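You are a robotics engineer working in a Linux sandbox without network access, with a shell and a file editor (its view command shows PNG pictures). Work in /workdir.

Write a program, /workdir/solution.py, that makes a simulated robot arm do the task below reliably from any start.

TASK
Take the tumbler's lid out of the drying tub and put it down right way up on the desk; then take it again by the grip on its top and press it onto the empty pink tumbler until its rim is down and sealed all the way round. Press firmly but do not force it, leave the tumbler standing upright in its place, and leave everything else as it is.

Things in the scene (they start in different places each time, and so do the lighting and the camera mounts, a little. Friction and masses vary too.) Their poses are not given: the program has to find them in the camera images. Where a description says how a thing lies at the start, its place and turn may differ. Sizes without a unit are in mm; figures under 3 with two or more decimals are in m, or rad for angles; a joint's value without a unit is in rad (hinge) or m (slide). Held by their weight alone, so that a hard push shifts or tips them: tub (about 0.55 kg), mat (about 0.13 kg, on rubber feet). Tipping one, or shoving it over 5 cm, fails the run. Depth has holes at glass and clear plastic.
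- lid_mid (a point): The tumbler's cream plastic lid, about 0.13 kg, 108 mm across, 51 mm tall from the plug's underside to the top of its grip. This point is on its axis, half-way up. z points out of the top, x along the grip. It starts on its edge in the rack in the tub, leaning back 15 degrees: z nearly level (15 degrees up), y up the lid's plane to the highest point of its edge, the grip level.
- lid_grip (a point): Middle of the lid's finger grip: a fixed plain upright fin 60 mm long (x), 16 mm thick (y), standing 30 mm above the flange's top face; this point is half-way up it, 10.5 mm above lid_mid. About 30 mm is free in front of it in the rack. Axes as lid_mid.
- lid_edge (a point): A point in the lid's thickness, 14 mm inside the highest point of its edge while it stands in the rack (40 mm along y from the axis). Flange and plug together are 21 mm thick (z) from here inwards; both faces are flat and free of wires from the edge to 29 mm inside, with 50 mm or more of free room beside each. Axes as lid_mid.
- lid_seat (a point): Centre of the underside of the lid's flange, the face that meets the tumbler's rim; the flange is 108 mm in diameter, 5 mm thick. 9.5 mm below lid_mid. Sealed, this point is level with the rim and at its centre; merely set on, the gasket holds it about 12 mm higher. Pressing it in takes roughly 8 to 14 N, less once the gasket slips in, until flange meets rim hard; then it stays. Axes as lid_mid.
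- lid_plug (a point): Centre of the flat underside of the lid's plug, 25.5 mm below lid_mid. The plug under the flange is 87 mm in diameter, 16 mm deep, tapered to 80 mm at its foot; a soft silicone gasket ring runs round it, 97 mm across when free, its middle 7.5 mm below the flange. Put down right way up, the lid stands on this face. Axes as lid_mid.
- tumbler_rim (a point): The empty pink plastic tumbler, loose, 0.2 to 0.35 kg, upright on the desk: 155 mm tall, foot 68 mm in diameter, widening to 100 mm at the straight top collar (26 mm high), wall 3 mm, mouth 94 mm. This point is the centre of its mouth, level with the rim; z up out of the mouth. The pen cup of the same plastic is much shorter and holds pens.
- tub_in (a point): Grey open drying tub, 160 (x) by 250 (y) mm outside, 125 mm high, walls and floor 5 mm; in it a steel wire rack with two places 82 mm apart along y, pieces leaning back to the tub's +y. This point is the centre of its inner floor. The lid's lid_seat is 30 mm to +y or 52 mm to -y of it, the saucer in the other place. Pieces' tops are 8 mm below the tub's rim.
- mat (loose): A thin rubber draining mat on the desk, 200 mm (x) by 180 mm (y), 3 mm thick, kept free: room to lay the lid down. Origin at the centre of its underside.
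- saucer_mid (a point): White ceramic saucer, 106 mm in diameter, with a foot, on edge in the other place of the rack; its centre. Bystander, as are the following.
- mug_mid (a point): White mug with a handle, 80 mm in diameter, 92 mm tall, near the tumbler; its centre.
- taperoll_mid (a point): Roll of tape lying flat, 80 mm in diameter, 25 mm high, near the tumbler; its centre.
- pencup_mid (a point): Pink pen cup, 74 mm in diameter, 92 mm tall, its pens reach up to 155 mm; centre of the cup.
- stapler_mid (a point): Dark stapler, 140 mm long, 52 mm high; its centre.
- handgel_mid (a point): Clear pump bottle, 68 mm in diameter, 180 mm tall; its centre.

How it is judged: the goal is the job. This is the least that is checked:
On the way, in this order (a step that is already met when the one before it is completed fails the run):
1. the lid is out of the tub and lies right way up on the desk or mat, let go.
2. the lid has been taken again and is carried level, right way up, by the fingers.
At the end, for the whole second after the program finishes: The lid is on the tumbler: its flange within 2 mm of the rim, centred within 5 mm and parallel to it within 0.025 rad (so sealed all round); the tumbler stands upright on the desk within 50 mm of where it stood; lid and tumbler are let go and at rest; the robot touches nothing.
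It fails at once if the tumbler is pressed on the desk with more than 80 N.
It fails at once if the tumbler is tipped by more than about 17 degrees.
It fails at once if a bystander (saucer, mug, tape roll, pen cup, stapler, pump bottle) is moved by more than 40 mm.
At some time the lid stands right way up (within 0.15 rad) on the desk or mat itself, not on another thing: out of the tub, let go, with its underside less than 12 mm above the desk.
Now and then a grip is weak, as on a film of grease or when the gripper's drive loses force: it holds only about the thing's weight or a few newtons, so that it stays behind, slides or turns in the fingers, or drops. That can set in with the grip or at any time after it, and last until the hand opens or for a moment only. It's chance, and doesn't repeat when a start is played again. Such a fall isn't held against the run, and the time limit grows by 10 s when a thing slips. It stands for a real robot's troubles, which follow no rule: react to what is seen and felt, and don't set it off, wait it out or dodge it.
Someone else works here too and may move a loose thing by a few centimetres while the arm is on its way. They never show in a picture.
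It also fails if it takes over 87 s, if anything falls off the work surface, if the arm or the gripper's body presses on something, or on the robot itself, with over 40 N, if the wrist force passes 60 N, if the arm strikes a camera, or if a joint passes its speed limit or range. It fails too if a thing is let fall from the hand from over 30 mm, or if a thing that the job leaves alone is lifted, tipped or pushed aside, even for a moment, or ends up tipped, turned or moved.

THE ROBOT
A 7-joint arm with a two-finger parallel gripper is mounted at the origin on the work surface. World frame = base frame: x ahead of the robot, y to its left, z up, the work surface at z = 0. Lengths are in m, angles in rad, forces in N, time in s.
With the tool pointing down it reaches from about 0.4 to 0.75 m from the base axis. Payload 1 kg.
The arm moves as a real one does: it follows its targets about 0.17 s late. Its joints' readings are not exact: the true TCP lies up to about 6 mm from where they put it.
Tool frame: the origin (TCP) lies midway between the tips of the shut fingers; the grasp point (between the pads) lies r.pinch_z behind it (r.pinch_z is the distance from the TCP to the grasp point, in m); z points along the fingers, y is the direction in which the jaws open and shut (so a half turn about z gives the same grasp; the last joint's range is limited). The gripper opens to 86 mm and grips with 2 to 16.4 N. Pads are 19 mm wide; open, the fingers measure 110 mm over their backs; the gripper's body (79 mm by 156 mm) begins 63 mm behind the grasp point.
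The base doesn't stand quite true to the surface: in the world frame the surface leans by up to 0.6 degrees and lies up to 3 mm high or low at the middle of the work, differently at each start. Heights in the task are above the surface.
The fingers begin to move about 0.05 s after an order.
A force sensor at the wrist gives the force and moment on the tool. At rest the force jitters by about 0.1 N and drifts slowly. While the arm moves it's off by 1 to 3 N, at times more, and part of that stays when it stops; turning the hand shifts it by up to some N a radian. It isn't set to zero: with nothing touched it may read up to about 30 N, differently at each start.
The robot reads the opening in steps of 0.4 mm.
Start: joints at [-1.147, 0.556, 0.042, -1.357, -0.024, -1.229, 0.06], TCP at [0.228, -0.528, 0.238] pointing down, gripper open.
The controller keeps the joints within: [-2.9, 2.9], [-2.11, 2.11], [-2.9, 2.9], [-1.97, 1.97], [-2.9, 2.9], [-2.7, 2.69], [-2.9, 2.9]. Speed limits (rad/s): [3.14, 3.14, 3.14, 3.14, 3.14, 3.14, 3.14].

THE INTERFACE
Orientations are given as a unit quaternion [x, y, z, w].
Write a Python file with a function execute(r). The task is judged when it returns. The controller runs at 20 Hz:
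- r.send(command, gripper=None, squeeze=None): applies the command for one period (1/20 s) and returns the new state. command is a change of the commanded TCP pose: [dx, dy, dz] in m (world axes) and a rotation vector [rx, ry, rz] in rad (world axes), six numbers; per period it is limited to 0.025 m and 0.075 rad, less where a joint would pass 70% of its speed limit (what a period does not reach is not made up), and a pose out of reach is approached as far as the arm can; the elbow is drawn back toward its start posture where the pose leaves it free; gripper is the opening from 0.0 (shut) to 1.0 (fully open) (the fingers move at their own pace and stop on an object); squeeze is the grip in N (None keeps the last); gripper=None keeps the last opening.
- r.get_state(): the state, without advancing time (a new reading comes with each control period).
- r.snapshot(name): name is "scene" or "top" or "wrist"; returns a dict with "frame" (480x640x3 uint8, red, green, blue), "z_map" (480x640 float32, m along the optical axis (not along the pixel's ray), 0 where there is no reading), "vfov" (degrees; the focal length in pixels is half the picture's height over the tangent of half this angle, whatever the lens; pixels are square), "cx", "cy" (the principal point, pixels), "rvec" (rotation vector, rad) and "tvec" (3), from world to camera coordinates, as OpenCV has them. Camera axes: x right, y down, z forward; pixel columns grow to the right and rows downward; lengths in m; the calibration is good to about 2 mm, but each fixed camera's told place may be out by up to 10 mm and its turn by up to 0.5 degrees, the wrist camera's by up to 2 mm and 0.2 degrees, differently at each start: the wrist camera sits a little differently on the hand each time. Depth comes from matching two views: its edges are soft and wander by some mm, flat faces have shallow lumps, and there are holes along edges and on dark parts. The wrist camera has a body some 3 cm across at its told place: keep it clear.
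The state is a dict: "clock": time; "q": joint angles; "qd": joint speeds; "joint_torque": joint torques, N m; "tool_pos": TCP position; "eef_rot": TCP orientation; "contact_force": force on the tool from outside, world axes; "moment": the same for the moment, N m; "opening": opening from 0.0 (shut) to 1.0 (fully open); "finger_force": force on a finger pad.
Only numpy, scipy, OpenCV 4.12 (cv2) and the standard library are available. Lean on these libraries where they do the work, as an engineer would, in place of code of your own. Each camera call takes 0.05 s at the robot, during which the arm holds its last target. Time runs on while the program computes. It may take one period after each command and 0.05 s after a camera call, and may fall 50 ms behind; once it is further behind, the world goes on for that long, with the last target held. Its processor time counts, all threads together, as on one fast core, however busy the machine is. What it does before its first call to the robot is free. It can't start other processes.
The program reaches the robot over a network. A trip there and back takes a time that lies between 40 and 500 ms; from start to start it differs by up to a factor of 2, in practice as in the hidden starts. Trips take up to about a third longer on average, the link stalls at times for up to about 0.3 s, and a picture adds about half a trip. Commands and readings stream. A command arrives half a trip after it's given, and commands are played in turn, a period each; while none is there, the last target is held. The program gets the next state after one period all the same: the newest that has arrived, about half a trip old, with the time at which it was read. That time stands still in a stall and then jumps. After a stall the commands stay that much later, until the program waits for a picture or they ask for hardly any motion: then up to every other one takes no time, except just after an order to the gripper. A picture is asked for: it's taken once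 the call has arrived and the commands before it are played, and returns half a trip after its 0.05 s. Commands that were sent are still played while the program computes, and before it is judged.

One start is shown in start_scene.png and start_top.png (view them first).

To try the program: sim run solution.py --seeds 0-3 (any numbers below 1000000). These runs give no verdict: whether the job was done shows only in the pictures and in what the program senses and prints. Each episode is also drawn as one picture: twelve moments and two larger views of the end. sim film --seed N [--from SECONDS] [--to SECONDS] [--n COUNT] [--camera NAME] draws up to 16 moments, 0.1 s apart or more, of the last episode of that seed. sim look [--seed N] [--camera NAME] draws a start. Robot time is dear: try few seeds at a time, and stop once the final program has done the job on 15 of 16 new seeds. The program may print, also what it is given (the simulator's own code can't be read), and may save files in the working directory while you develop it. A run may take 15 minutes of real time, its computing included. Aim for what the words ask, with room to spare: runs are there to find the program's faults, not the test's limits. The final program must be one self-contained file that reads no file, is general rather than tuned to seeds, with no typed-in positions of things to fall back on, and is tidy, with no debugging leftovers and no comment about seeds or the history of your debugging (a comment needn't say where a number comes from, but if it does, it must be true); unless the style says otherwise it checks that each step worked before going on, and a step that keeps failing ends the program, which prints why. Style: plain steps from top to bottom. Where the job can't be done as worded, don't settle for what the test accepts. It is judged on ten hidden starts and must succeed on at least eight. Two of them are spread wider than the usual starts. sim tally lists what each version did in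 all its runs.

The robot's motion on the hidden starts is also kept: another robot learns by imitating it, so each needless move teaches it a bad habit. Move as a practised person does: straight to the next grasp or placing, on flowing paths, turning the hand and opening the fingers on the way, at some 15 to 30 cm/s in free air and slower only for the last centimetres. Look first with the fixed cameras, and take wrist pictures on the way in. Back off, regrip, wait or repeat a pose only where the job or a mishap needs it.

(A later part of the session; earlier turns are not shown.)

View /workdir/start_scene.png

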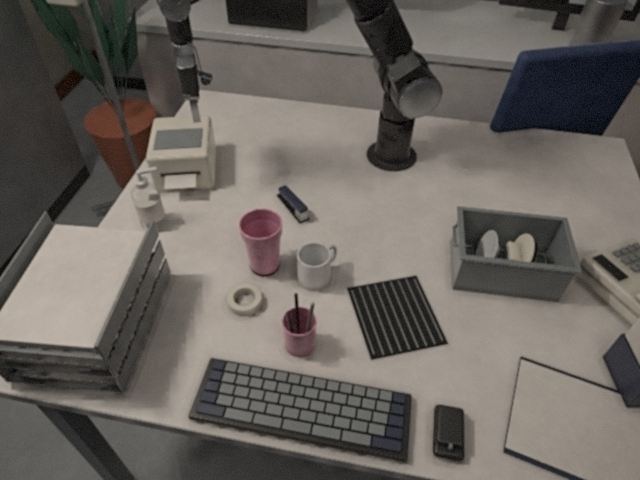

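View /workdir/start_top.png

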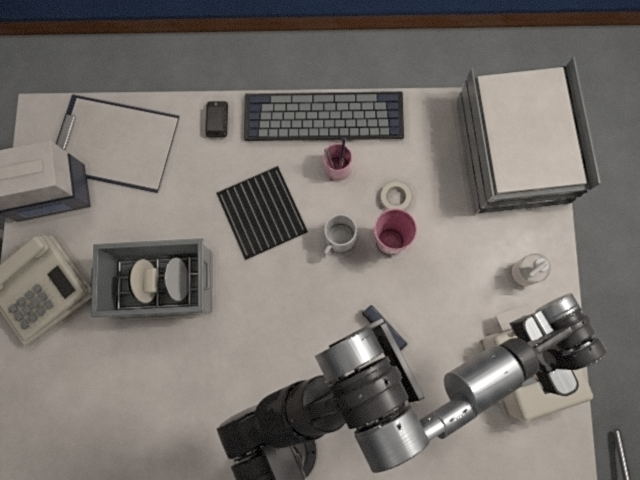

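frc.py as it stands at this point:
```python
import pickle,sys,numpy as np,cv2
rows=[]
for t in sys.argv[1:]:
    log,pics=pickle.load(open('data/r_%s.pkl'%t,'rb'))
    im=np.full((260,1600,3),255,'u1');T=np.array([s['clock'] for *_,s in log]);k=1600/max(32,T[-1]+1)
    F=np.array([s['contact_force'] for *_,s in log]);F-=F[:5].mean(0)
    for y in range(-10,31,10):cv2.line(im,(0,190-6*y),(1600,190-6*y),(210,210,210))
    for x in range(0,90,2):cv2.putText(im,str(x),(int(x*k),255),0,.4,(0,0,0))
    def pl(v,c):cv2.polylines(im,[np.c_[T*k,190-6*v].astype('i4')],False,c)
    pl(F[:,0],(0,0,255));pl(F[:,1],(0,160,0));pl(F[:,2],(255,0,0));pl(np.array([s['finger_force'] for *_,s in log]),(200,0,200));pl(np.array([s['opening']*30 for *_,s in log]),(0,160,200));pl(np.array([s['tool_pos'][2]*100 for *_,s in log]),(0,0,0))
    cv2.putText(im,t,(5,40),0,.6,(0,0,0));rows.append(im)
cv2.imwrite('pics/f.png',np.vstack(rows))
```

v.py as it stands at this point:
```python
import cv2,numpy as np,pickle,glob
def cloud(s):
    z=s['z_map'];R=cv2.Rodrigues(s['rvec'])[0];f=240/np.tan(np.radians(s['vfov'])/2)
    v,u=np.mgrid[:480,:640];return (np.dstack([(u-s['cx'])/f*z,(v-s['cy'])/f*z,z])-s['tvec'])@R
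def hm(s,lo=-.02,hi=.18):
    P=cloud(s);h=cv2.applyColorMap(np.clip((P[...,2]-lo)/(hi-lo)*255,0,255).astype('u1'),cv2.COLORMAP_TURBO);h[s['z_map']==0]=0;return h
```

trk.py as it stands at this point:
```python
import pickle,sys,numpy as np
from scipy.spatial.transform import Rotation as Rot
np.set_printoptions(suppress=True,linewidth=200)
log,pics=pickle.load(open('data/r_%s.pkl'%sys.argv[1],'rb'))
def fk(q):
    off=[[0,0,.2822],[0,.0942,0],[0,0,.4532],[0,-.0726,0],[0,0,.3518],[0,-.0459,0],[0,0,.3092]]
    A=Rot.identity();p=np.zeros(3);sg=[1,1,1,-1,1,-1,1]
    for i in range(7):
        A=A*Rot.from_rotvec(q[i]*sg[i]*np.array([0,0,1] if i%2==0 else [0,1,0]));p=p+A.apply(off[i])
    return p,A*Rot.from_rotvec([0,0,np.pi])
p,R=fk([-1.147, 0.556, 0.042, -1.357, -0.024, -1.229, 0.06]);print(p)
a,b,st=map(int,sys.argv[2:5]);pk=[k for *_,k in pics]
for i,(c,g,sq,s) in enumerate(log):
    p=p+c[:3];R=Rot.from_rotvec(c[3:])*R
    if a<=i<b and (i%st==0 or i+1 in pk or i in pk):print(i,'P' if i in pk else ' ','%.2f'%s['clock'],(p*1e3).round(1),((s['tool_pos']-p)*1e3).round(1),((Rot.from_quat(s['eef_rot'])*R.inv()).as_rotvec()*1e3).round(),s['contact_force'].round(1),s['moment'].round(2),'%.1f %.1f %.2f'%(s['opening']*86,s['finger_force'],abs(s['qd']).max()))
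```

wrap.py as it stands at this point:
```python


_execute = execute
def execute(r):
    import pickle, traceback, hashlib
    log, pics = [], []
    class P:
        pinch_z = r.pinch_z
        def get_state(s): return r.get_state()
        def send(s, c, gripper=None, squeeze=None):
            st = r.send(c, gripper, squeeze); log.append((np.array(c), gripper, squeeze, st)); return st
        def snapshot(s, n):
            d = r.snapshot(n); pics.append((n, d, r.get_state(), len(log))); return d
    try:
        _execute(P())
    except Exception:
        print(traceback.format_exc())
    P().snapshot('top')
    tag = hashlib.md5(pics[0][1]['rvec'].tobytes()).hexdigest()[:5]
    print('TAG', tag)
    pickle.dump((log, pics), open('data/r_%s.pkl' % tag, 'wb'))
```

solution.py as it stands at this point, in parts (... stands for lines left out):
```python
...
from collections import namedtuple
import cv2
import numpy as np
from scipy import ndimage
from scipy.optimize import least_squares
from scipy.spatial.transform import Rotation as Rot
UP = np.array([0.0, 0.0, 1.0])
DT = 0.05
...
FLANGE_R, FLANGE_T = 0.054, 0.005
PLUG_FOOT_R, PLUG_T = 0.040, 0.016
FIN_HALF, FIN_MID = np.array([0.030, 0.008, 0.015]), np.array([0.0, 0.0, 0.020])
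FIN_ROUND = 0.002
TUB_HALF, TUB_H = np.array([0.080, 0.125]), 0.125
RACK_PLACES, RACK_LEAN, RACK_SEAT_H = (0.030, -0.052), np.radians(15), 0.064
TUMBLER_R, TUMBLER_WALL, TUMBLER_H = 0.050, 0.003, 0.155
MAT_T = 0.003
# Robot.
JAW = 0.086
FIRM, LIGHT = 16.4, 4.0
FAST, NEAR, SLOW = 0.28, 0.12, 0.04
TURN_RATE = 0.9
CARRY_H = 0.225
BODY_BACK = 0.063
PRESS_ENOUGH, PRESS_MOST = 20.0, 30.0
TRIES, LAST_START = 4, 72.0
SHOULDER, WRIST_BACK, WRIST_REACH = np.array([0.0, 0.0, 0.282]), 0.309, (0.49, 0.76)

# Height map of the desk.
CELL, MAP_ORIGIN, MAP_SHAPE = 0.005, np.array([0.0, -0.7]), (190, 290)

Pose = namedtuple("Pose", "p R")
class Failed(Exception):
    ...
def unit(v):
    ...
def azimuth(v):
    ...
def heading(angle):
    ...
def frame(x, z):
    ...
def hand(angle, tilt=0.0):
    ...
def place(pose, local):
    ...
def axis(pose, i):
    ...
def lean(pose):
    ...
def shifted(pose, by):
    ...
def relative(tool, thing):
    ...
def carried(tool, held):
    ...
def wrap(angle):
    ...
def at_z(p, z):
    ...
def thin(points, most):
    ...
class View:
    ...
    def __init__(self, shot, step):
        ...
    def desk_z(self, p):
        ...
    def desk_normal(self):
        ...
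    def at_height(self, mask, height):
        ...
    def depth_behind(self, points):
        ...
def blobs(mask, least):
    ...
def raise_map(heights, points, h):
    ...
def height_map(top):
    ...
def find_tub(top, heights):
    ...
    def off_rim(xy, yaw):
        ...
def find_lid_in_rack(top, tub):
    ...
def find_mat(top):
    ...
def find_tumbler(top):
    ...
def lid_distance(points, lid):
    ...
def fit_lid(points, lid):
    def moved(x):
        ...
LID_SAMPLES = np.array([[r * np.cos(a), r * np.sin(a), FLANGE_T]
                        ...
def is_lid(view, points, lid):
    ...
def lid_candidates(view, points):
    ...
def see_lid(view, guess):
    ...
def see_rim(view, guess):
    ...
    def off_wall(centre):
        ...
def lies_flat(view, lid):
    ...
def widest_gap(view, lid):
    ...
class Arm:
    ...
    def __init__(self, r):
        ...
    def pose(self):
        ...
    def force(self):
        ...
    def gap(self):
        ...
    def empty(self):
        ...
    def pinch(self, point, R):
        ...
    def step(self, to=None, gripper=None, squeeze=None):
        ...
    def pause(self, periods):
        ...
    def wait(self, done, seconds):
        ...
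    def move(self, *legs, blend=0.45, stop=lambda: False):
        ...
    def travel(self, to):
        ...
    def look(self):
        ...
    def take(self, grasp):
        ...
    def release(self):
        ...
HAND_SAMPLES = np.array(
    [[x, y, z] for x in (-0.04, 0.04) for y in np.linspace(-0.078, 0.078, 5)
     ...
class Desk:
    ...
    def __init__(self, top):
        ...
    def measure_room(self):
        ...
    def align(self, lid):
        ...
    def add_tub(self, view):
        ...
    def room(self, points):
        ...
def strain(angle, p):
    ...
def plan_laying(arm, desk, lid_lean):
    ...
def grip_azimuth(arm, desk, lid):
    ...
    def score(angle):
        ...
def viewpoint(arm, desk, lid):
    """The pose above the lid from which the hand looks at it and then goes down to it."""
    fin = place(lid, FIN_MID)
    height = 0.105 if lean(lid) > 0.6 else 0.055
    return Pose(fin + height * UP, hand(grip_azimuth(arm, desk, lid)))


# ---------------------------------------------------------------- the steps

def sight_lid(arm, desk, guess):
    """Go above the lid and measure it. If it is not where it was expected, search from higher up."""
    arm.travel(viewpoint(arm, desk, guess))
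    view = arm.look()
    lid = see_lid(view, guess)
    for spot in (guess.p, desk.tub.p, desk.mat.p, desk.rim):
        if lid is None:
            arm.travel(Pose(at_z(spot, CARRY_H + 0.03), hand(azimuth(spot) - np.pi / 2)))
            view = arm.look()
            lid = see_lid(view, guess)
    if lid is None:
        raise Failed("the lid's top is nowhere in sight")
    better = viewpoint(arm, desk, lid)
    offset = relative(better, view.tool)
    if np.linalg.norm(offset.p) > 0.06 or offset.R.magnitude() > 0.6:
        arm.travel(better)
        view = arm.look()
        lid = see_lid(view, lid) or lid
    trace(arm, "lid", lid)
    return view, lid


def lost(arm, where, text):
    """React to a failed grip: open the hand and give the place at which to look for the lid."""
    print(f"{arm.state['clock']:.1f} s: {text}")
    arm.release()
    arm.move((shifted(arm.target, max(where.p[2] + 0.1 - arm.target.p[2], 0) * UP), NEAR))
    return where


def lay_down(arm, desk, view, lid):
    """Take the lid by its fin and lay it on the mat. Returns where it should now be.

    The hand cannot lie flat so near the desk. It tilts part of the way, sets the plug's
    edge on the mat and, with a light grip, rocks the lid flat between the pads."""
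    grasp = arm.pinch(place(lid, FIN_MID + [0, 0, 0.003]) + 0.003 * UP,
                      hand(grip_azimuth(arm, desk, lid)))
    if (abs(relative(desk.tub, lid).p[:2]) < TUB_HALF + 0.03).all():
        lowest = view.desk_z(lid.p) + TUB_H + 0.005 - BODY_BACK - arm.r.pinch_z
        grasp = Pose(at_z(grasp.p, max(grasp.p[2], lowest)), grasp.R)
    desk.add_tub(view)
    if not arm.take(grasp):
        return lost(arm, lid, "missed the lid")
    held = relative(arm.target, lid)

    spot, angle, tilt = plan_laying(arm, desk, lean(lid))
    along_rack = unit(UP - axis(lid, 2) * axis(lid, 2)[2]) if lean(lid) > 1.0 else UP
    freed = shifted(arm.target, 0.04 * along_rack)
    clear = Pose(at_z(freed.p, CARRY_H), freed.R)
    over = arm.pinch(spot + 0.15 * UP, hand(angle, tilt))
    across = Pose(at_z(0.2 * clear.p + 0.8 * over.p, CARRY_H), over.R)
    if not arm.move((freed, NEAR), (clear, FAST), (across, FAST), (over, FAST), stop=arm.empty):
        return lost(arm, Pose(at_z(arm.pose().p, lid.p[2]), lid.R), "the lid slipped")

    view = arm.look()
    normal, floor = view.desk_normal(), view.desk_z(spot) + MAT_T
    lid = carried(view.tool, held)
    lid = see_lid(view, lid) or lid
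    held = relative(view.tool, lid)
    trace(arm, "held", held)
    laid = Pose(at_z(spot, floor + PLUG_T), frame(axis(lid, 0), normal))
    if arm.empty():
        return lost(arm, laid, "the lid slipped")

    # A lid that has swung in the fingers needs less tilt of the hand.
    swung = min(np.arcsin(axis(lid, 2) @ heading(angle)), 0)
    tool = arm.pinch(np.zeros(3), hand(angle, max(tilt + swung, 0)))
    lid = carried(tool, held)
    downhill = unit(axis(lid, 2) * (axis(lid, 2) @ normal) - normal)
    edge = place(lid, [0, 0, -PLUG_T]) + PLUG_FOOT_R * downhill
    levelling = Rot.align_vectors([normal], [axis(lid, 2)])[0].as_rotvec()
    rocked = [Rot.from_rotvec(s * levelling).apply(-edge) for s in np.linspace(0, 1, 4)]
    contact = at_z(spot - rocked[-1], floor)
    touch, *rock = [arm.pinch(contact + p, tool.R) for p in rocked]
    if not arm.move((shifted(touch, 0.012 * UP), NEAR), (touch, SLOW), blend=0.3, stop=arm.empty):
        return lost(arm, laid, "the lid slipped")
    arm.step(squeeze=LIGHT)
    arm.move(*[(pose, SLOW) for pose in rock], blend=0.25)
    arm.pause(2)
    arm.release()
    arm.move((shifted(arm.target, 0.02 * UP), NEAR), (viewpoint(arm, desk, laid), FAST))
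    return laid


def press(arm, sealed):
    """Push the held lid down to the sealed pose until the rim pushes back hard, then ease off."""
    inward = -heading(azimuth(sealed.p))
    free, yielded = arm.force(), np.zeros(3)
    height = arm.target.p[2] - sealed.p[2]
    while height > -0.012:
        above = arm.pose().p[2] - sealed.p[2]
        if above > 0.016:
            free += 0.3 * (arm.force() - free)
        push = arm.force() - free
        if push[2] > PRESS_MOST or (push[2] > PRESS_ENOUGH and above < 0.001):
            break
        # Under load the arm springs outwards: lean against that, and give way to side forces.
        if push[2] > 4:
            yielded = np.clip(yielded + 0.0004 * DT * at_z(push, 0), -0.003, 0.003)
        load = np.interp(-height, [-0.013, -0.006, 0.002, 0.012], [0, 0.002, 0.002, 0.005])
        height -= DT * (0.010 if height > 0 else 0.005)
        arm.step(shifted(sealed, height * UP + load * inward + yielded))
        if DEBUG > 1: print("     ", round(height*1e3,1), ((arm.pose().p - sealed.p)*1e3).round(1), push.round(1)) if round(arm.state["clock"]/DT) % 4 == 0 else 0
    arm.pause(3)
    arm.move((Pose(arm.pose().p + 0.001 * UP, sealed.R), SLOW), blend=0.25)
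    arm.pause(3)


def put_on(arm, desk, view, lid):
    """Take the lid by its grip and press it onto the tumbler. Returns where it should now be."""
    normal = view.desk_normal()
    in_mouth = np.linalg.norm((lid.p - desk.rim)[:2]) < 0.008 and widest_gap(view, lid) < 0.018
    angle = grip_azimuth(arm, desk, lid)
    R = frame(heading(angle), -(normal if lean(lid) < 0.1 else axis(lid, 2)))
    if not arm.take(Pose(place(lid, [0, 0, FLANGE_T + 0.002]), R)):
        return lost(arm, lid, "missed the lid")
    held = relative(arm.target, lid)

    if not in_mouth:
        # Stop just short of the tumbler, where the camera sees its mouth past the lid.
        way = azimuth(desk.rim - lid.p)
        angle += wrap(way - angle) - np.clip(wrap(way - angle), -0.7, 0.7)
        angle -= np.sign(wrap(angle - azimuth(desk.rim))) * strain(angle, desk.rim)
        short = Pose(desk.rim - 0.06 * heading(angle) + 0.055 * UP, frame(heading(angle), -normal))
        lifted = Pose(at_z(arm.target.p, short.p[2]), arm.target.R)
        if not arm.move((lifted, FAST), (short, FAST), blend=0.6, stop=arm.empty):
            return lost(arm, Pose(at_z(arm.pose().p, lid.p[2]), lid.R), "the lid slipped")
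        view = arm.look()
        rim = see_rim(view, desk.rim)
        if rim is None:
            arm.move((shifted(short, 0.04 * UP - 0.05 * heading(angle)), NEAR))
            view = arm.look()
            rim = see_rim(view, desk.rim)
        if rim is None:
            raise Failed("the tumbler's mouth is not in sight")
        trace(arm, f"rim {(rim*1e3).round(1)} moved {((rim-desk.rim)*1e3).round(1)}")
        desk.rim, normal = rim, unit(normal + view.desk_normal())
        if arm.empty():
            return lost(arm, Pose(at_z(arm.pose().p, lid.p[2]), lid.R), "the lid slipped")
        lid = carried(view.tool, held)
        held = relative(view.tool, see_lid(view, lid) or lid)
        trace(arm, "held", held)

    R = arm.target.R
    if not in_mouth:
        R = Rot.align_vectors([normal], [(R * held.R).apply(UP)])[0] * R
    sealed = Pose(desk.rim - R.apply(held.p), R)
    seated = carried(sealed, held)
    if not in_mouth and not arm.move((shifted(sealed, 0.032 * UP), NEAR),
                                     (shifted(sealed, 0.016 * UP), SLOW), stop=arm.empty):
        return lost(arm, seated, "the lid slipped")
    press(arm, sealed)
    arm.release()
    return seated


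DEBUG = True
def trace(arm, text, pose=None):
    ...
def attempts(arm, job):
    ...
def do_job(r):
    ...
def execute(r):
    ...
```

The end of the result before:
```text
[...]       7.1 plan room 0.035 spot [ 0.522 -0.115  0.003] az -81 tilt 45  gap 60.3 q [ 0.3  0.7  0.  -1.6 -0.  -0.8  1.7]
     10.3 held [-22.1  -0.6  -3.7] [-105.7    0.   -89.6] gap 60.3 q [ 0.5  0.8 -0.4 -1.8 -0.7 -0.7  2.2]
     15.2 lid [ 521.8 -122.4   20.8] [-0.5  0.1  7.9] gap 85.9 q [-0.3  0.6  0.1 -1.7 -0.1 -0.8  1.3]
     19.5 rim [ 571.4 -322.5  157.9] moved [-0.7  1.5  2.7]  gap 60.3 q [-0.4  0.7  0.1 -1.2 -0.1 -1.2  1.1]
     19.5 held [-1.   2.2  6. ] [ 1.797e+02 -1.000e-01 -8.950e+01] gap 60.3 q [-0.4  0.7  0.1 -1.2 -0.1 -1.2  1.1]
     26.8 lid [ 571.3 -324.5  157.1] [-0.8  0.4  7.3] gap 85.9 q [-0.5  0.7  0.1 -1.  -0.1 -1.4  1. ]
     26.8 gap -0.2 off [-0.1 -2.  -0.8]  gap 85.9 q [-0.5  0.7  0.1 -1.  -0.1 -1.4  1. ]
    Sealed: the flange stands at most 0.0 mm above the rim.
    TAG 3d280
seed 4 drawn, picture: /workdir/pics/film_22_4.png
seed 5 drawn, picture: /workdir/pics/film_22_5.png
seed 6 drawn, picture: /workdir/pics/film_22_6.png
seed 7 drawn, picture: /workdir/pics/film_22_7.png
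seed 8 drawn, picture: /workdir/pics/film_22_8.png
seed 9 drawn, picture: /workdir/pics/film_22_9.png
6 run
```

```bash
cd /workdir; python3 frc.py a05ef 4aee6 f0e5d 0fe0f 0e97a 3d280; sim tally | tail -2; cat > dif.py <<'E'
from v import *
import sys
o=[]
for t in sys.argv[1:]:
    log,pics=pickle.load(open('data/r_%s.pkl'%t,'rb'));a,b=[cv2.GaussianBlur(pics[i][1]['frame'].astype('f4').mean(2),(0,0),.8) for i in (0,-1)]
    d=np.log(b+5)-np.log(a+5);o.append(cv2.resize(np.clip(128+(d-np.median(d))*400,0,255).astype('u1')[100:320,40:480],None,fx=2,fy=2))
cv2.imwrite('pics/d.png',np.vstack([np.hstack(o[i:i+2]) for i in range(0,len(o),2)]))
E
python3 dif.py a05ef 4aee6 f0e5d 0fe0f 0e97a 3d280; python3 trk.py f0e5d 400 520 2
```

View /workdir/pics/f.png

View /workdir/pics/d.png

```text
version 9, dev.py: 6 runs, on seeds 4-9; peak wrist force 35 N, highest fall 0 mm, largest shift of a thing to be left alone 2 mm
The program as it stands hasn't run.
[ 0.22741964 -0.52816921  0.23845634]
400   22.38 [ 450.  -326.8  176.4] [ 1.  -0.2  4.6] [-1. -2.  0.] [-6.2 16.1  0.4] [ 0.51  0.25 -0.46] 60.3 16.4 0.02
402   22.52 [ 449.8 -326.7  175.4] [ 0.9 -0.3  4.5] [-1. -2.  0.] [-6.5 16.4  0.5] [ 0.5   0.25 -0.46] 60.3 16.4 0.02
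404   22.62 [ 449.5 -326.5  174.4] [ 1.1 -0.6  4.7] [-1. -2.  0.] [-6.5 16.4  1.8] [ 0.5   0.24 -0.46] 60.3 16.4 0.02
406   22.71 [ 449.3 -326.3  173.4] [ 1.6 -1.2  5.3] [-2. -3.  1.] [-6.7 16.7  3.4] [ 0.43  0.21 -0.46] 60.3 16.4 0.03
408   22.82 [ 449.1 -326.2  172.4] [ 2.2 -2.   5.8] [-4. -4.  1.] [-6.4 16.5  6. ] [ 0.33  0.13 -0.47] 60.3 16.4 0.03
410   22.91 [ 448.8 -326.   171.4] [ 2.  -1.8  5.9] [-3. -3.  1.] [-6.5 16.7  7.3] [ 0.41  0.17 -0.45] 60.3 16.4 0.02
412   23.02 [ 448.6 -325.8  170.4] [ 2.2 -1.7  6.5] [-3. -4.  1.] [-7.  17.  10.8] [ 0.52  0.24 -0.46] 60.3 16.4 0.02
414   23.12 [ 448.3 -325.6  169.4] [ 2.6 -2.1  7.3] [-4. -5.  1.] [-6.9 17.3 12.6] [ 0.57  0.24 -0.47] 60.3 16.4 0.02
416   23.20 [ 448.3 -325.5  168.4] [ 2.7 -2.3  8.2] [-5. -6.  1.] [-7.2 17.3 14.5] [ 0.58  0.29 -0.47] 60.3 16.4 0.02
418   23.30 [ 448.3 -325.5  167.4] [ 3.  -2.6  9.1] [-6. -7.  1.] [-7.3 17.4 16.4] [ 0.59  0.29 -0.47] 60.3 16.4 0.02
420   23.42 [ 448.3 -325.4  166.4] [ 2.9 -3.1  9.8] [-8. -8.  0.] [-7.4 17.1 17.2] [ 0.53  0.42 -0.49] 60.3 16.4 0.03
422   23.52 [ 448.3 -325.4  165.4] [ 2.1 -2.1  9.2] [-6. -6.  1.] [-7.6 18.1 16.9] [ 0.74  0.5  -0.49] 60.3 16.4 0.03
424   23.62 [ 448.2 -325.3  164.4] [ 2.4 -2.3  9.4] [-6. -7.  1.] [-6.7 18.1 18. ] [ 0.87  0.24 -0.46] 60.3 16.4 0.06
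426   23.73 [ 448.2 -325.2  163.6] [ 1.3 -1.6  7.7] [-4. -5.  0.] [-7.5 18.3 12.2] [ 0.91  0.34 -0.45] 60.3 16.4 0.08
428   23.81 [ 448.2 -325.2  163.1] [1.2 0.1 5.1] [-1. -2.  2.] [-6.9 17.1  6.3] [ 0.64  0.33 -0.48] 60.3 16.4 0.13
430   23.93 [ 448.2 -325.1  162.6] [1.1 0.1 3.8] [-1. -2.  1.] [-6.1 17.1  7.2] [ 0.65  0.14 -0.48] 60.3 16.4 0.03
432   24.02 [ 448.2 -325.1  162.1] [ 1.1 -0.3  4.2] [-1. -3.  2.] [-6.  17.7  9.4] [ 0.76  0.19 -0.46] 60.3 16.4 0.01
434   24.13 [ 448.2 -325.   161.6] [ 1.  -0.2  3.5] [-1. -2.  1.] [-5.  17.2  9.9] [ 0.69  0.36 -0.47] 60.3 16.4 0.07
436   24.20 [ 448.1 -324.9  161.1] [ 1.  -0.4  4. ] [-1. -2.  1.] [-5.6 17.   8.8] [ 0.72  0.38 -0.47] 60.3 16.4 0.02
438   24.32 [ 448.  -324.8  160.6] [ 1.1 -0.5  4.5] [-1. -2.  1.] [-6.  17.7 11.4] [ 0.82  0.46 -0.47] 60.3 16.4 0.00
440   24.40 [ 447.9 -324.6  160.1] [ 1.3 -0.6  4.9] [-2. -2.  1.] [-6.  17.7 12.5] [ 0.83  0.57 -0.47] 60.3 16.4 0.00
442   24.52 [ 447.8 -324.5  159.6] [ 1.4 -0.8  5.5] [-2. -2.  1.] [-6.6 18.  14.3] [ 0.9   0.64 -0.46] 60.3 16.4 0.01
444   24.62 [ 447.7 -324.3  159.1] [ 1.5 -1.   6. ] [-2. -3.  1.] [-6.4 18.4 15.8] [ 0.98  0.7  -0.46] 60.3 16.4 0.01
446   24.73 [ 447.6 -324.1  158.6] [ 1.6 -1.3  6.4] [-3. -3.  1.] [-6.8 18.5 17.4] [ 1.02  0.77 -0.47] 60.3 16.4 0.01
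448   24.80 [ 447.5 -324.   158.1] [ 1.7 -1.4  6.9] [-3. -3.  1.] [-6.9 18.7 18.5] [ 1.05  0.79 -0.47] 60.3 16.4 0.01
450   24.92 [ 447.3 -323.8  157.6] [ 1.9 -1.7  7.4] [-3. -4.  1.] [-6.8 18.9 20.1] [ 1.1   0.85 -0.46] 60.3 16.4 0.01
452   24.99 [ 447.2 -323.6  157.1] [ 2.  -1.9  7.9] [-4. -4.  1.] [-6.8 19.2 21.2] [ 1.18  0.84 -0.47] 60.3 16.4 0.01
454   25.09 [ 447.  -323.4  156.6] [ 2.2 -2.2  8.4] [-4. -5.  1.] [-6.7 19.9 23. ] [ 1.24  0.87 -0.46] 60.3 16.4 0.01
456   25.22 [ 446.9 -323.1  156.1] [ 2.4 -2.4  8.8] [-5. -5.  1.] [-7.1 20.2 25.5] [ 1.28  0.88 -0.46] 60.3 16.4 0.02
458   25.32 [ 446.8 -322.9  155.6] [ 2.6 -2.8  9.3] [-5. -6.  1.] [-7.5 20.3 26.5] [ 1.31  0.93 -0.46] 60.3 16.4 0.02
460   25.43 [ 446.6 -322.6  155.1] [ 2.8 -3.1  9.8] [-6. -7.  1.] [-7.3 21.  28.3] [ 1.35  0.91 -0.45] 60.3 16.4 0.02
462   25.49 [ 446.4 -322.3  154.6] [ 2.9 -3.3 10.3] [-6. -7.  1.] [-7.8 20.7 28.7] [ 1.37  0.96 -0.46] 60.3 16.4 0.01
464   25.59 [ 446.2 -322.1  154.1] [ 3.2 -3.8 10.8] [-7. -8.  1.] [-8.1 20.9 30.3] [ 1.42  0.95 -0.45] 60.3 16.4 0.01
466   25.72 [ 446.2 -321.9  153.9] [ 3.4 -4.  11. ] [-8. -8.  1.] [-8.1 21.3 32.1] [ 1.45  0.97 -0.45] 60.3 16.4 0.01
468   25.82 [ 446.2 -321.9  153.9] [ 3.4 -4.1 10.9] [-8. -9.  1.] [-8.2 21.5 33.8] [ 1.46  0.96 -0.45] 60.3 16.4 0.01
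470   25.93 [ 446.4 -322.2  154.6] [ 3.2 -3.9 10.1] [ -9. -10.   1.] [-8.7 21.6 34.6] [ 1.45  0.9  -0.43] 60.3 16.4 0.01
472   26.01 [ 447.4 -323.2  157.5] [ 2.3 -3.   7.2] [ -9. -10.   1.] [-8.7 21.9 36.2] [ 1.51  0.94 -0.42] 60.3 16.4 0.01
474   26.12 [ 448.6 -324.4  161.1] [ 1.  -1.8  3.6] [-10. -11.   1.] [-8.8 22.  36.9] [ 1.53  0.98 -0.42] 60.3 16.4 0.00
476   26.21 [ 449.7 -325.6  164.3] [-0.  -0.8  0.2] [-10. -11.   1.] [-8.5 21.5 35.3] [ 1.42  0.88 -0.43] 60.3 16.4 0.01
478   26.32 [ 450.2 -326.1  165.8] [-0.5 -0.2 -1.3] [-10. -11.   1.] [-8.8 21.7 35.3] [ 1.42  0.87 -0.42] 60.3 16.4 0.01
480   26.42 [ 450.3 -326.1  165.9] [-0.6  0.1 -1.4] [ -9. -10.   1.] [-7.9 21.  32.3] [ 1.27  0.58 -0.43] 60.3 16.4 0.05
482   26.52 [ 450.3 -326.1  165.9] [-0.4  0.2 -1.4] [-7. -7.  1.] [-7.6 18.8 23.6] [ 0.94  0.31 -0.44] 60.3 16.4 0.06
484   26.61 [ 450.3 -326.1  165.9] [-0.3  0.2 -1.3] [-4. -5.  2.] [-7.  17.4 15.3] [ 0.63  0.09 -0.45] 60.3 16.4 0.05
486   26.72 [ 450.3 -326.1  165.9] [-0.3  0.4 -1.3] [-2. -3.  1.] [-6.1 16.5  9.6] [ 0.44 -0.06 -0.44] 60.3 16.4 0.03
488   26.82 [ 450.3 -326.1  166. ] [-0.6  0.7 -1.6] [-0. -1.  1.] [-5.4 15.4  3.7] [ 0.45  0.18 -0.46] 61.0 0.0 0.07
490   26.93 [ 450.3 -326.1  168.1] [-2.3  1.3 -4.4] [ 3.  4. -1.] [-6.7 15.9  2.3] [ 0.51  0.26 -0.47] 74.4 0.0 0.09
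492   27.02 [ 450.2 -326.1  176. ] [ -2.    1.6 -12.3] [4. 5. 0.] [-6.4 16.4  1.8] [ 0.52  0.25 -0.44] 84.5 0.0 0.06
494   27.12 [ 450.2 -326.2  191.2] [ -0.9   0.8 -26.5] [3. 3. 0.] [-6.2 16.1  2. ] [ 0.48  0.23 -0.46] 85.9 0.0 0.02
496   27.23 [ 450.1 -326.2  209.6] [ -0.5   1.1 -44.4] [5. 5. 1.] [-6.5 15.7  1.6] [ 0.5   0.25 -0.46] 85.9 0.0 0.05
498   27.32 [ 450.1 -326.2  224.3] [ -0.5   1.6 -57.6] [7. 9. 3.] [-6.6 15.8  2. ] [ 0.49  0.24 -0.45] 85.9 0.0 0.14
500   27.43 [ 450.1 -326.3  231.6] [ -1.5   1.6 -56.6] [ 9. 12.  1.] [-6.8 16.8 -0.3] [ 0.51  0.25 -0.46] 85.9 0.0 0.28
502   27.52 [ 450.1 -326.3  233.5] [ -0.1   0.2 -41.1] [4. 6. 1.] [-7.2 16.6  1.5] [ 0.5   0.24 -0.47] 85.9 0.0 0.36
504   27.62 [ 450.1 -326.3  233.6] [  0.3  -0.1 -24.6] [2. 3. 0.] [-5.9 16.2  1.7] [ 0.51  0.25 -0.46] 85.9 0.0 0.33
506   27.71 [ 450.1 -326.3  233.6] [  0.5  -0.4 -13.6] [ 1.  1. -0.] [-6.5 16.2  1.6] [ 0.5   0.24 -0.46] 85.9 0.0 0.23
508   27.82 [ 450.1 -326.3  233.6] [ 0.3 -0.2 -4.9] [ 0.  0. -1.] [-6.6 16.3  2.1] [ 0.5   0.23 -0.46] 85.9 0.0 0.11
509   27.88 [ 450.1 -326.3  233.6] [ 0.2  0.  -3.2] [ 1.  0. -1.] [-6.4 15.8  1.8] [ 0.51  0.23 -0.45] 85.9 0.0 0.07
```

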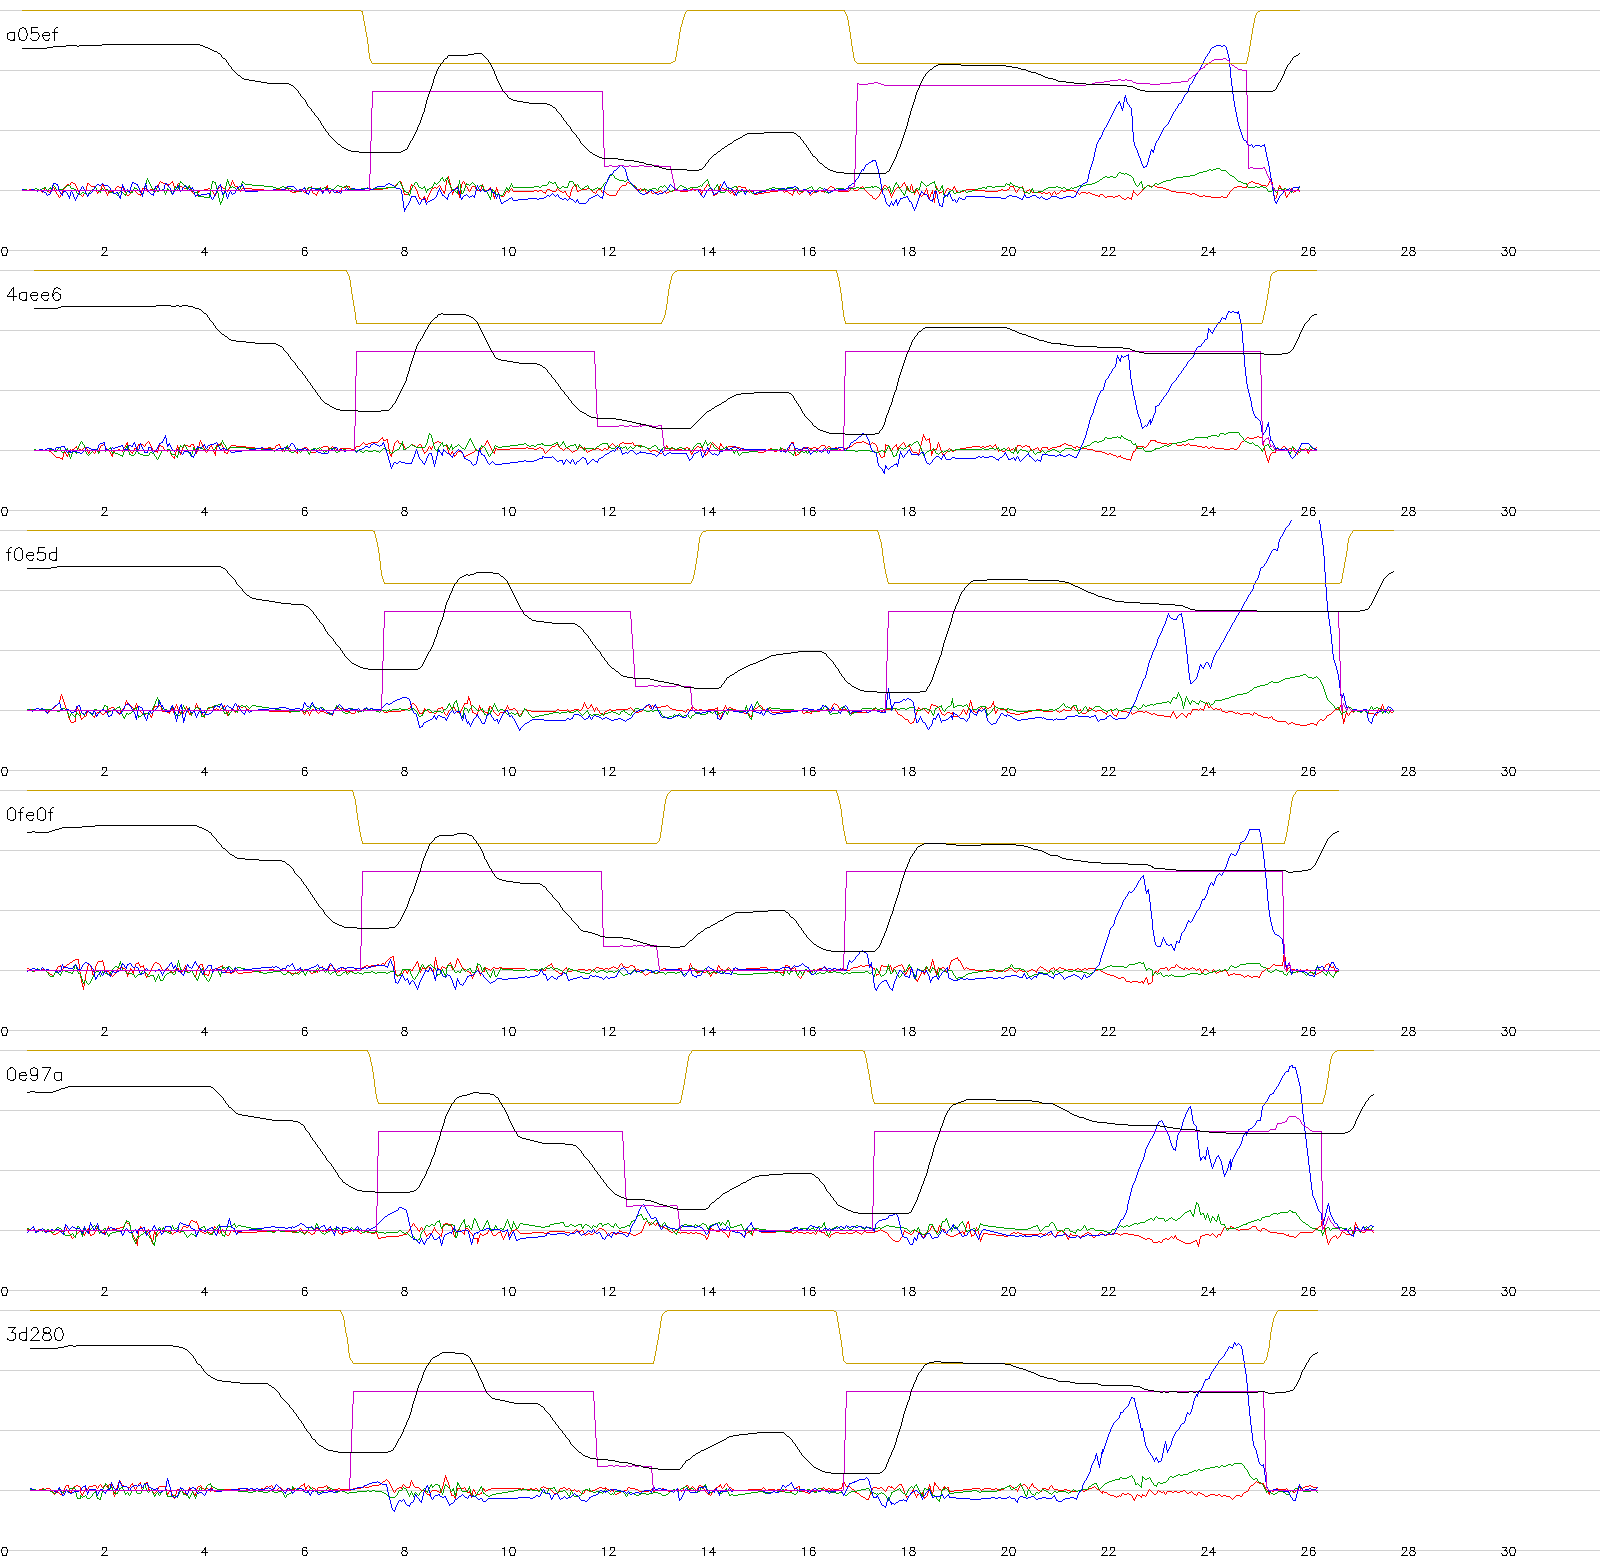

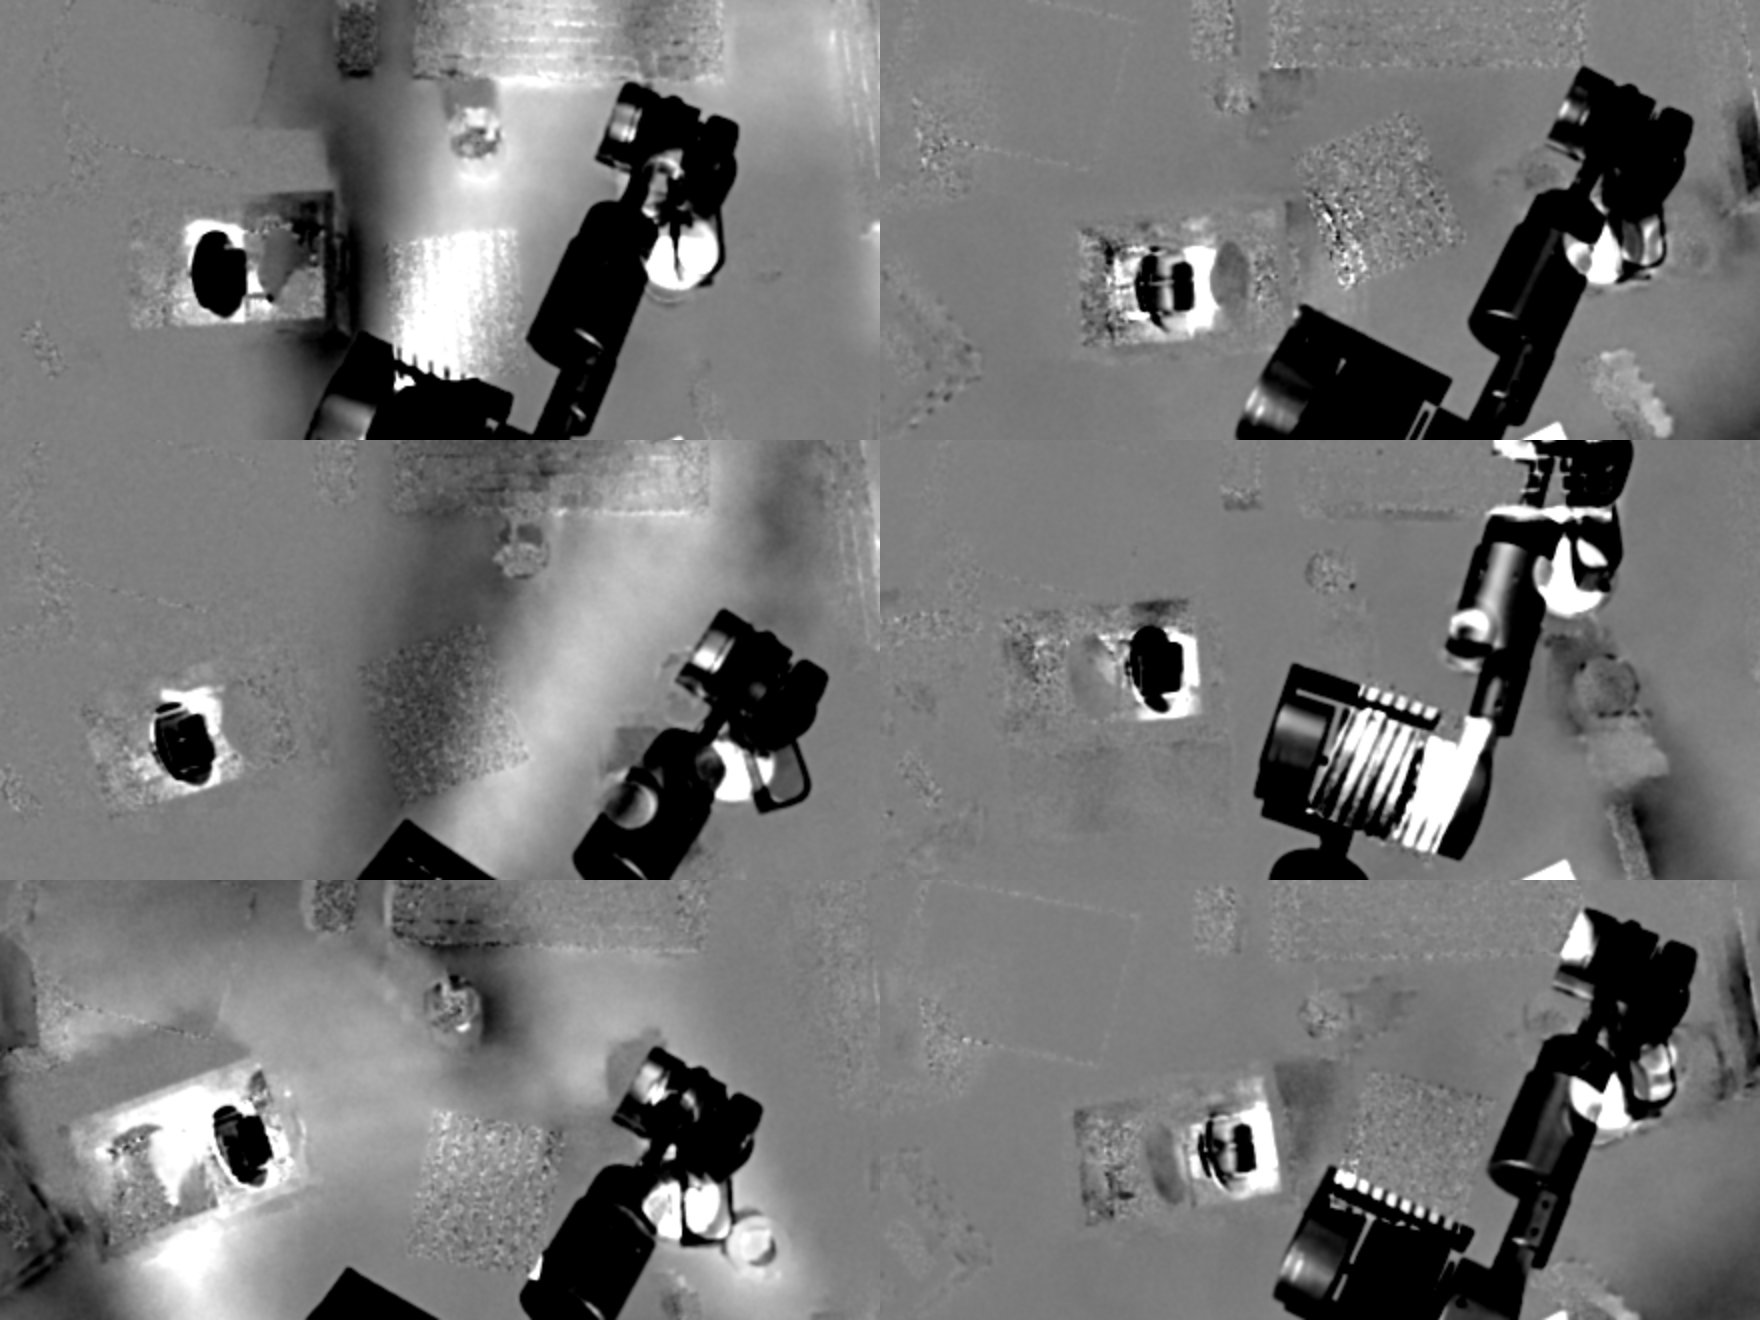

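```bash
cd /workdir; python3 - <<'E'
import re
s=open('solution.py').read()
a=s.index('def sight_lid');b=s.index('def lay_down')
s=s[:a]+'''def sight_lid(arm, desk, guess):
    """Go above the lid and measure it. If it is lost, first search for it from higher up."""
    if guess is not None:
        arm.travel(viewpoint(arm, desk, guess))
        view = arm.look()
        lid = see_lid(view, guess)
        if lid is not None and within_grasp(arm, desk, lid):
            trace(arm, "lid", lid)
            return view, lid

    here = arm.pose()
    for spot in (here.p, desk.tub.p, desk.mat.p, desk.rim):
        angle = azimuth(axis(here, 0)) if spot is here.p else azimuth(spot) - np.pi / 2
        arm.travel(Pose(at_z(spot, CARRY_H), hand(angle)))
        view = arm.look()
        lid = see_lid(view, shifted(desk.lid, at_z(spot - desk.lid.p, 0)))
        if lid is not None:
            trace(arm, "found", lid)
            arm.travel(viewpoint(arm, desk, lid))
            view = arm.look()
            lid = see_lid(view, lid) or lid
            trace(arm, "lid", lid)
            return view, lid
    raise Failed("the lid's top is nowhere in sight")


def lost(arm, what):
    """React to a failed grip: say so, open the hand and lift it clear."""
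    print(f"{arm.state['clock']:.1f} s: {what}")
    arm.release()
    arm.move((Pose(at_z(arm.target.p, max(arm.target.p[2], CARRY_H)), arm.target.R), FAST))


'''+s[b:]
s=re.sub(r'lost\(arm, .*, ("[a-z ]+")\)',r'lost(arm, \1)',s)
s=s.replace('''# ---------------------------------------------------------------- the steps''','''def within_grasp(arm, desk, lid):
    """True if the hand is near enough to its viewpoint to go straight down to the lid."""
    offset = relative(viewpoint(arm, desk, lid), arm.target)
    return np.linalg.norm(offset.p) < 0.07 and offset.R.magnitude() < 0.6


# ---------------------------------------------------------------- the steps''')
s=s.replace("above < 0.001","above < 0.002").replace("20.0, 30.0","20.0, 28.0").replace("FLANGE_T + 0.002]","FLANGE_T + 0.003]")
s=s.replace("Returns where it should now be.","Returns where it should now be, None if lost.")
open('solution.py','w').write(s)
w=open('wrap.py').read()
w=w.replace("            st = r.send(c, gripper, squeeze);","            gripper, squeeze = fault(gripper, squeeze)\n            st = r.send(c, gripper, squeeze);")
w=w.replace("    class P:","""    F = dict(n=0, t=0, open=False)
    def fault(g, q):
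        if g == 0.0: F['n'] += 1; F['t'] = 0; F['open'] = False
        if g == 1.0: F['open'] = True
        F['t'] += 1
        for n, t, kind in FAULTS:
            if n == F['n'] and not F['open']:
                if kind == 'drop':
                    if F['t'] == t: g = 0.76
                    if F['t'] == t + 7: g = 0.0
                elif F['t'] == t: q = 2.0
                elif F['t'] == t + kind: q = 16.4
        return g, q
    class P:""")
w=w.replace("tobytes())","tobytes()+repr(FAULTS).encode())")
open('wrap.py','w').write(w)
E
cat > go.sh <<'E'
f=dev${3}.py; (cat solution.py; echo "FAULTS=[$2]"; cat wrap.py) > $f; sim run $f --seeds $1
E
grep -n "lost(" solution.py
bash go.sh 10-10 "(1,22,'drop'),(3,40,'drop')" a; bash go.sh 11-11 "(1,45,'drop')" b;  bash go.sh 12-12 "(1,25,30)" c
```

```text
611:def lost(arm, what):
630:        return lost(arm, "missed the lid")
640:        return lost(arm, "the lid slipped")
650:        return lost(arm, "the lid slipped")
663:        return lost(arm, "the lid slipped")
703:        return lost(arm, "missed the lid")
714:            return lost(arm, "the lid slipped")
726:            return lost(arm, "the lid slipped")
738:        return lost(arm, "the lid slipped")
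seed 10: ran (39.6 s, 0.42 s of it while the program computed)
  peaks (forces smoothed over 0.04 s; joint_speed as a share of its limit): {'wrist_N': 4.62, 'joint_speed': 0.35}
  printed:
      0.4 survey [525.1 191.1  64. ] [75.   0.  25.1] gap 85.9 q [-1.1  0.6  0.  -1.4 -0.  -1.2  0.1]
      4.7 lid [527.9 184.6  67.8] [74.8 -0.3 23.8] gap 85.9 q [ 0.3  0.6  0.1 -1.5 -0.1 -1.1  1.5]
      6.9 plan room 0.042 spot [ 0.507 -0.119  0.003] az -86 tilt 45  gap 60.3 q [ 0.3  0.7  0.  -1.6 -0.  -0.8  1.5]
    8.6 s: the lid slipped
     11.1 found [529.1 184.2  67.8] [75.1  1.5 23.6] gap 85.9 q [ 0.1  0.5 -0.  -1.5  0.  -1.1  1.4]
     13.2 lid [528.4 185.3  67.7] [74.5  1.3 23.5] gap 85.9 q [ 0.3  0.6  0.  -1.5 -0.  -1.1  1.5]
     15.3 plan room 0.042 spot [ 0.507 -0.119  0.003] az -86 tilt 45  gap 60.3 q [ 0.3  0.7  0.  -1.6 -0.  -0.8  1.5]
     18.5 held [-23.7  -3.3  -4.6] [-104.8   -0.9  -89.9] gap 60.3 q [ 0.5  0.8 -0.5 -1.8 -0.6 -0.8  2.2]
     23.3 lid [ 508.4 -122.8   21.5] [-0.1 -0.   3.8] gap 85.9 q [-0.3  0.6  0.1 -1.7 -0.1 -0.8  1.4]
     27.8 rim [ 551.1 -395.9  156.9] moved [1.1 0.5 2.4]  gap 0.4 q [-0.6  0.7  0.1 -1.2 -0.1 -1.3  1. ]
    27.8 s: the lid slipped
    Stopped: the lid's top is nowhere in sight.
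    TAG 87aa7
seed 10 drawn, picture: /workdir/pics/film_23_10.png
1 run
seed 11: ran (29.38 s, 0.38 s of it while the program computed)
  peaks (forces smoothed over 0.04 s; joint_speed as a share of its limit): {'wrist_N': 21.97, 'joint_speed': 0.26}
  printed:
      0.4 survey [447.8 296.3  64. ] [ 75.   -0.  -32.9] gap 85.9 q [-1.1  0.6  0.  -1.4 -0.  -1.2  0.1]
      5.1 lid [466.5 296.8  60.8] [ 74.3  -0.3 -32.8] gap 85.9 q [ 0.6  0.5 -0.  -1.6  0.  -1.   2.7]
      7.3 plan room 0.042 spot [ 0.48  -0.047  0.003] az -123 tilt 45  gap 60.3 q [ 0.6  0.7 -0.  -1.7  0.  -0.7  2.7]
     10.5 held [-22.9  -0.7  -1.8] [-105.7    0.4  -90.1] gap 0.4 q [ 0.3  0.9 -0.2 -1.4 -0.4 -1.4  2.5]
    10.5 s: the lid slipped
     13.5 found [521.7 142.4  12.9] [ -0.2   0.9 147.5] gap 85.9 q [-0.   0.4 -0.1 -1.7  0.  -1.1  2. ]
     15.7 lid [521.3 143.   13. ] [ -0.2   0.3 146.6] gap 85.9 q [ 0.3  0.7 -0.  -1.6  0.  -0.8  2.4]
     20.5 rim [ 607.6 -215.4  153.6] moved [-4.4 -4.5 -4.9]  gap 60.3 q [-0.2  0.7  0.1 -1.1 -0.1 -1.3  1.9]
     20.5 held [-0.9  0.6  7.7] [1.799e+02 1.000e-01 9.020e+01] gap 60.3 q [-0.2  0.7  0.1 -1.1 -0.1 -1.3  1.9]
     27.7 lid [ 607.5 -215.6  153.9] [  0.2   0.4 153.8] gap 85.9 q [-0.4  0.7  0.1 -1.1 -0.1 -1.3  1.8]
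     27.7 gap 0.6 off [-0.1 -0.2  0.3]  gap 85.9 q [-0.4  0.7  0.1 -1.1 -0.1 -1.3  1.8]
    Sealed: the flange stands at most 0.6 mm above the rim.
    TAG c5d50
seed 11 drawn, picture: /workdir/pics/film_24_11.png
1 run
seed 12: ran (29.06 s, 0.42 s of it while the program computed)
  peaks (forces smoothed over 0.04 s; joint_speed as a share of its limit): {'wrist_N': 26.91, 'joint_speed': 0.27}
  printed:
      0.6 survey [533.6 324.3  64. ] [75.   0.  -6.8] gap 85.9 q [-1.1  0.6  0.  -1.4 -0.  -1.2  0.1]
      5.5 lid [531.9 318.3  66.2] [74.3 -0.4 -7.3] gap 85.9 q [ 0.5  0.7  0.1 -1.3 -0.1 -1.2  2.3]
      7.9 plan room 0.043 spot [0.45  0.066 0.003] az -97 tilt 38  gap 60.3 q [ 0.5  0.8  0.  -1.4 -0.  -0.9  2.3]
     11.0 held [-8.6 -0.7 14.7] [ 1.592e+02 -1.000e-01  9.050e+01] gap 60.3 q [ 0.7  0.7 -0.2 -1.7 -0.4 -1.2  2.4]
     14.9 lid [449.6  60.2  21.7] [  0.2   0.9 172.2] gap 85.9 q [ 0.2  0.5 -0.  -1.9  0.  -0.7  1.9]
     19.6 rim [ 636.2 -156.3  160.1] moved [ 5.8 -5.8  0.6]  gap 60.3 q [-0.1  0.7  0.  -1.2 -0.  -1.3  1.5]
     19.6 held [-0.   0.7  7.5] [-1.798e+02  1.000e-01  8.990e+01] gap 60.3 q [-0.1  0.7  0.  -1.2 -0.  -1.3  1.5]
     27.2 lid [ 636.6 -155.9  160. ] [  0.3   0.9 179.8] gap 85.9 q [-0.3  0.7  0.1 -1.1 -0.1 -1.4  1.4]
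     27.2 gap 0.2 off [ 0.4  0.4 -0.1]  gap 85.9 q [-0.3  0.7  0.1 -1.1 -0.1 -1.4  1.4]
    Sealed: the flange stands at most 0.2 mm above the rim.
    TAG f7cd7
seed 12 drawn, picture: /workdir/pics/film_25_12.png
1 run
```

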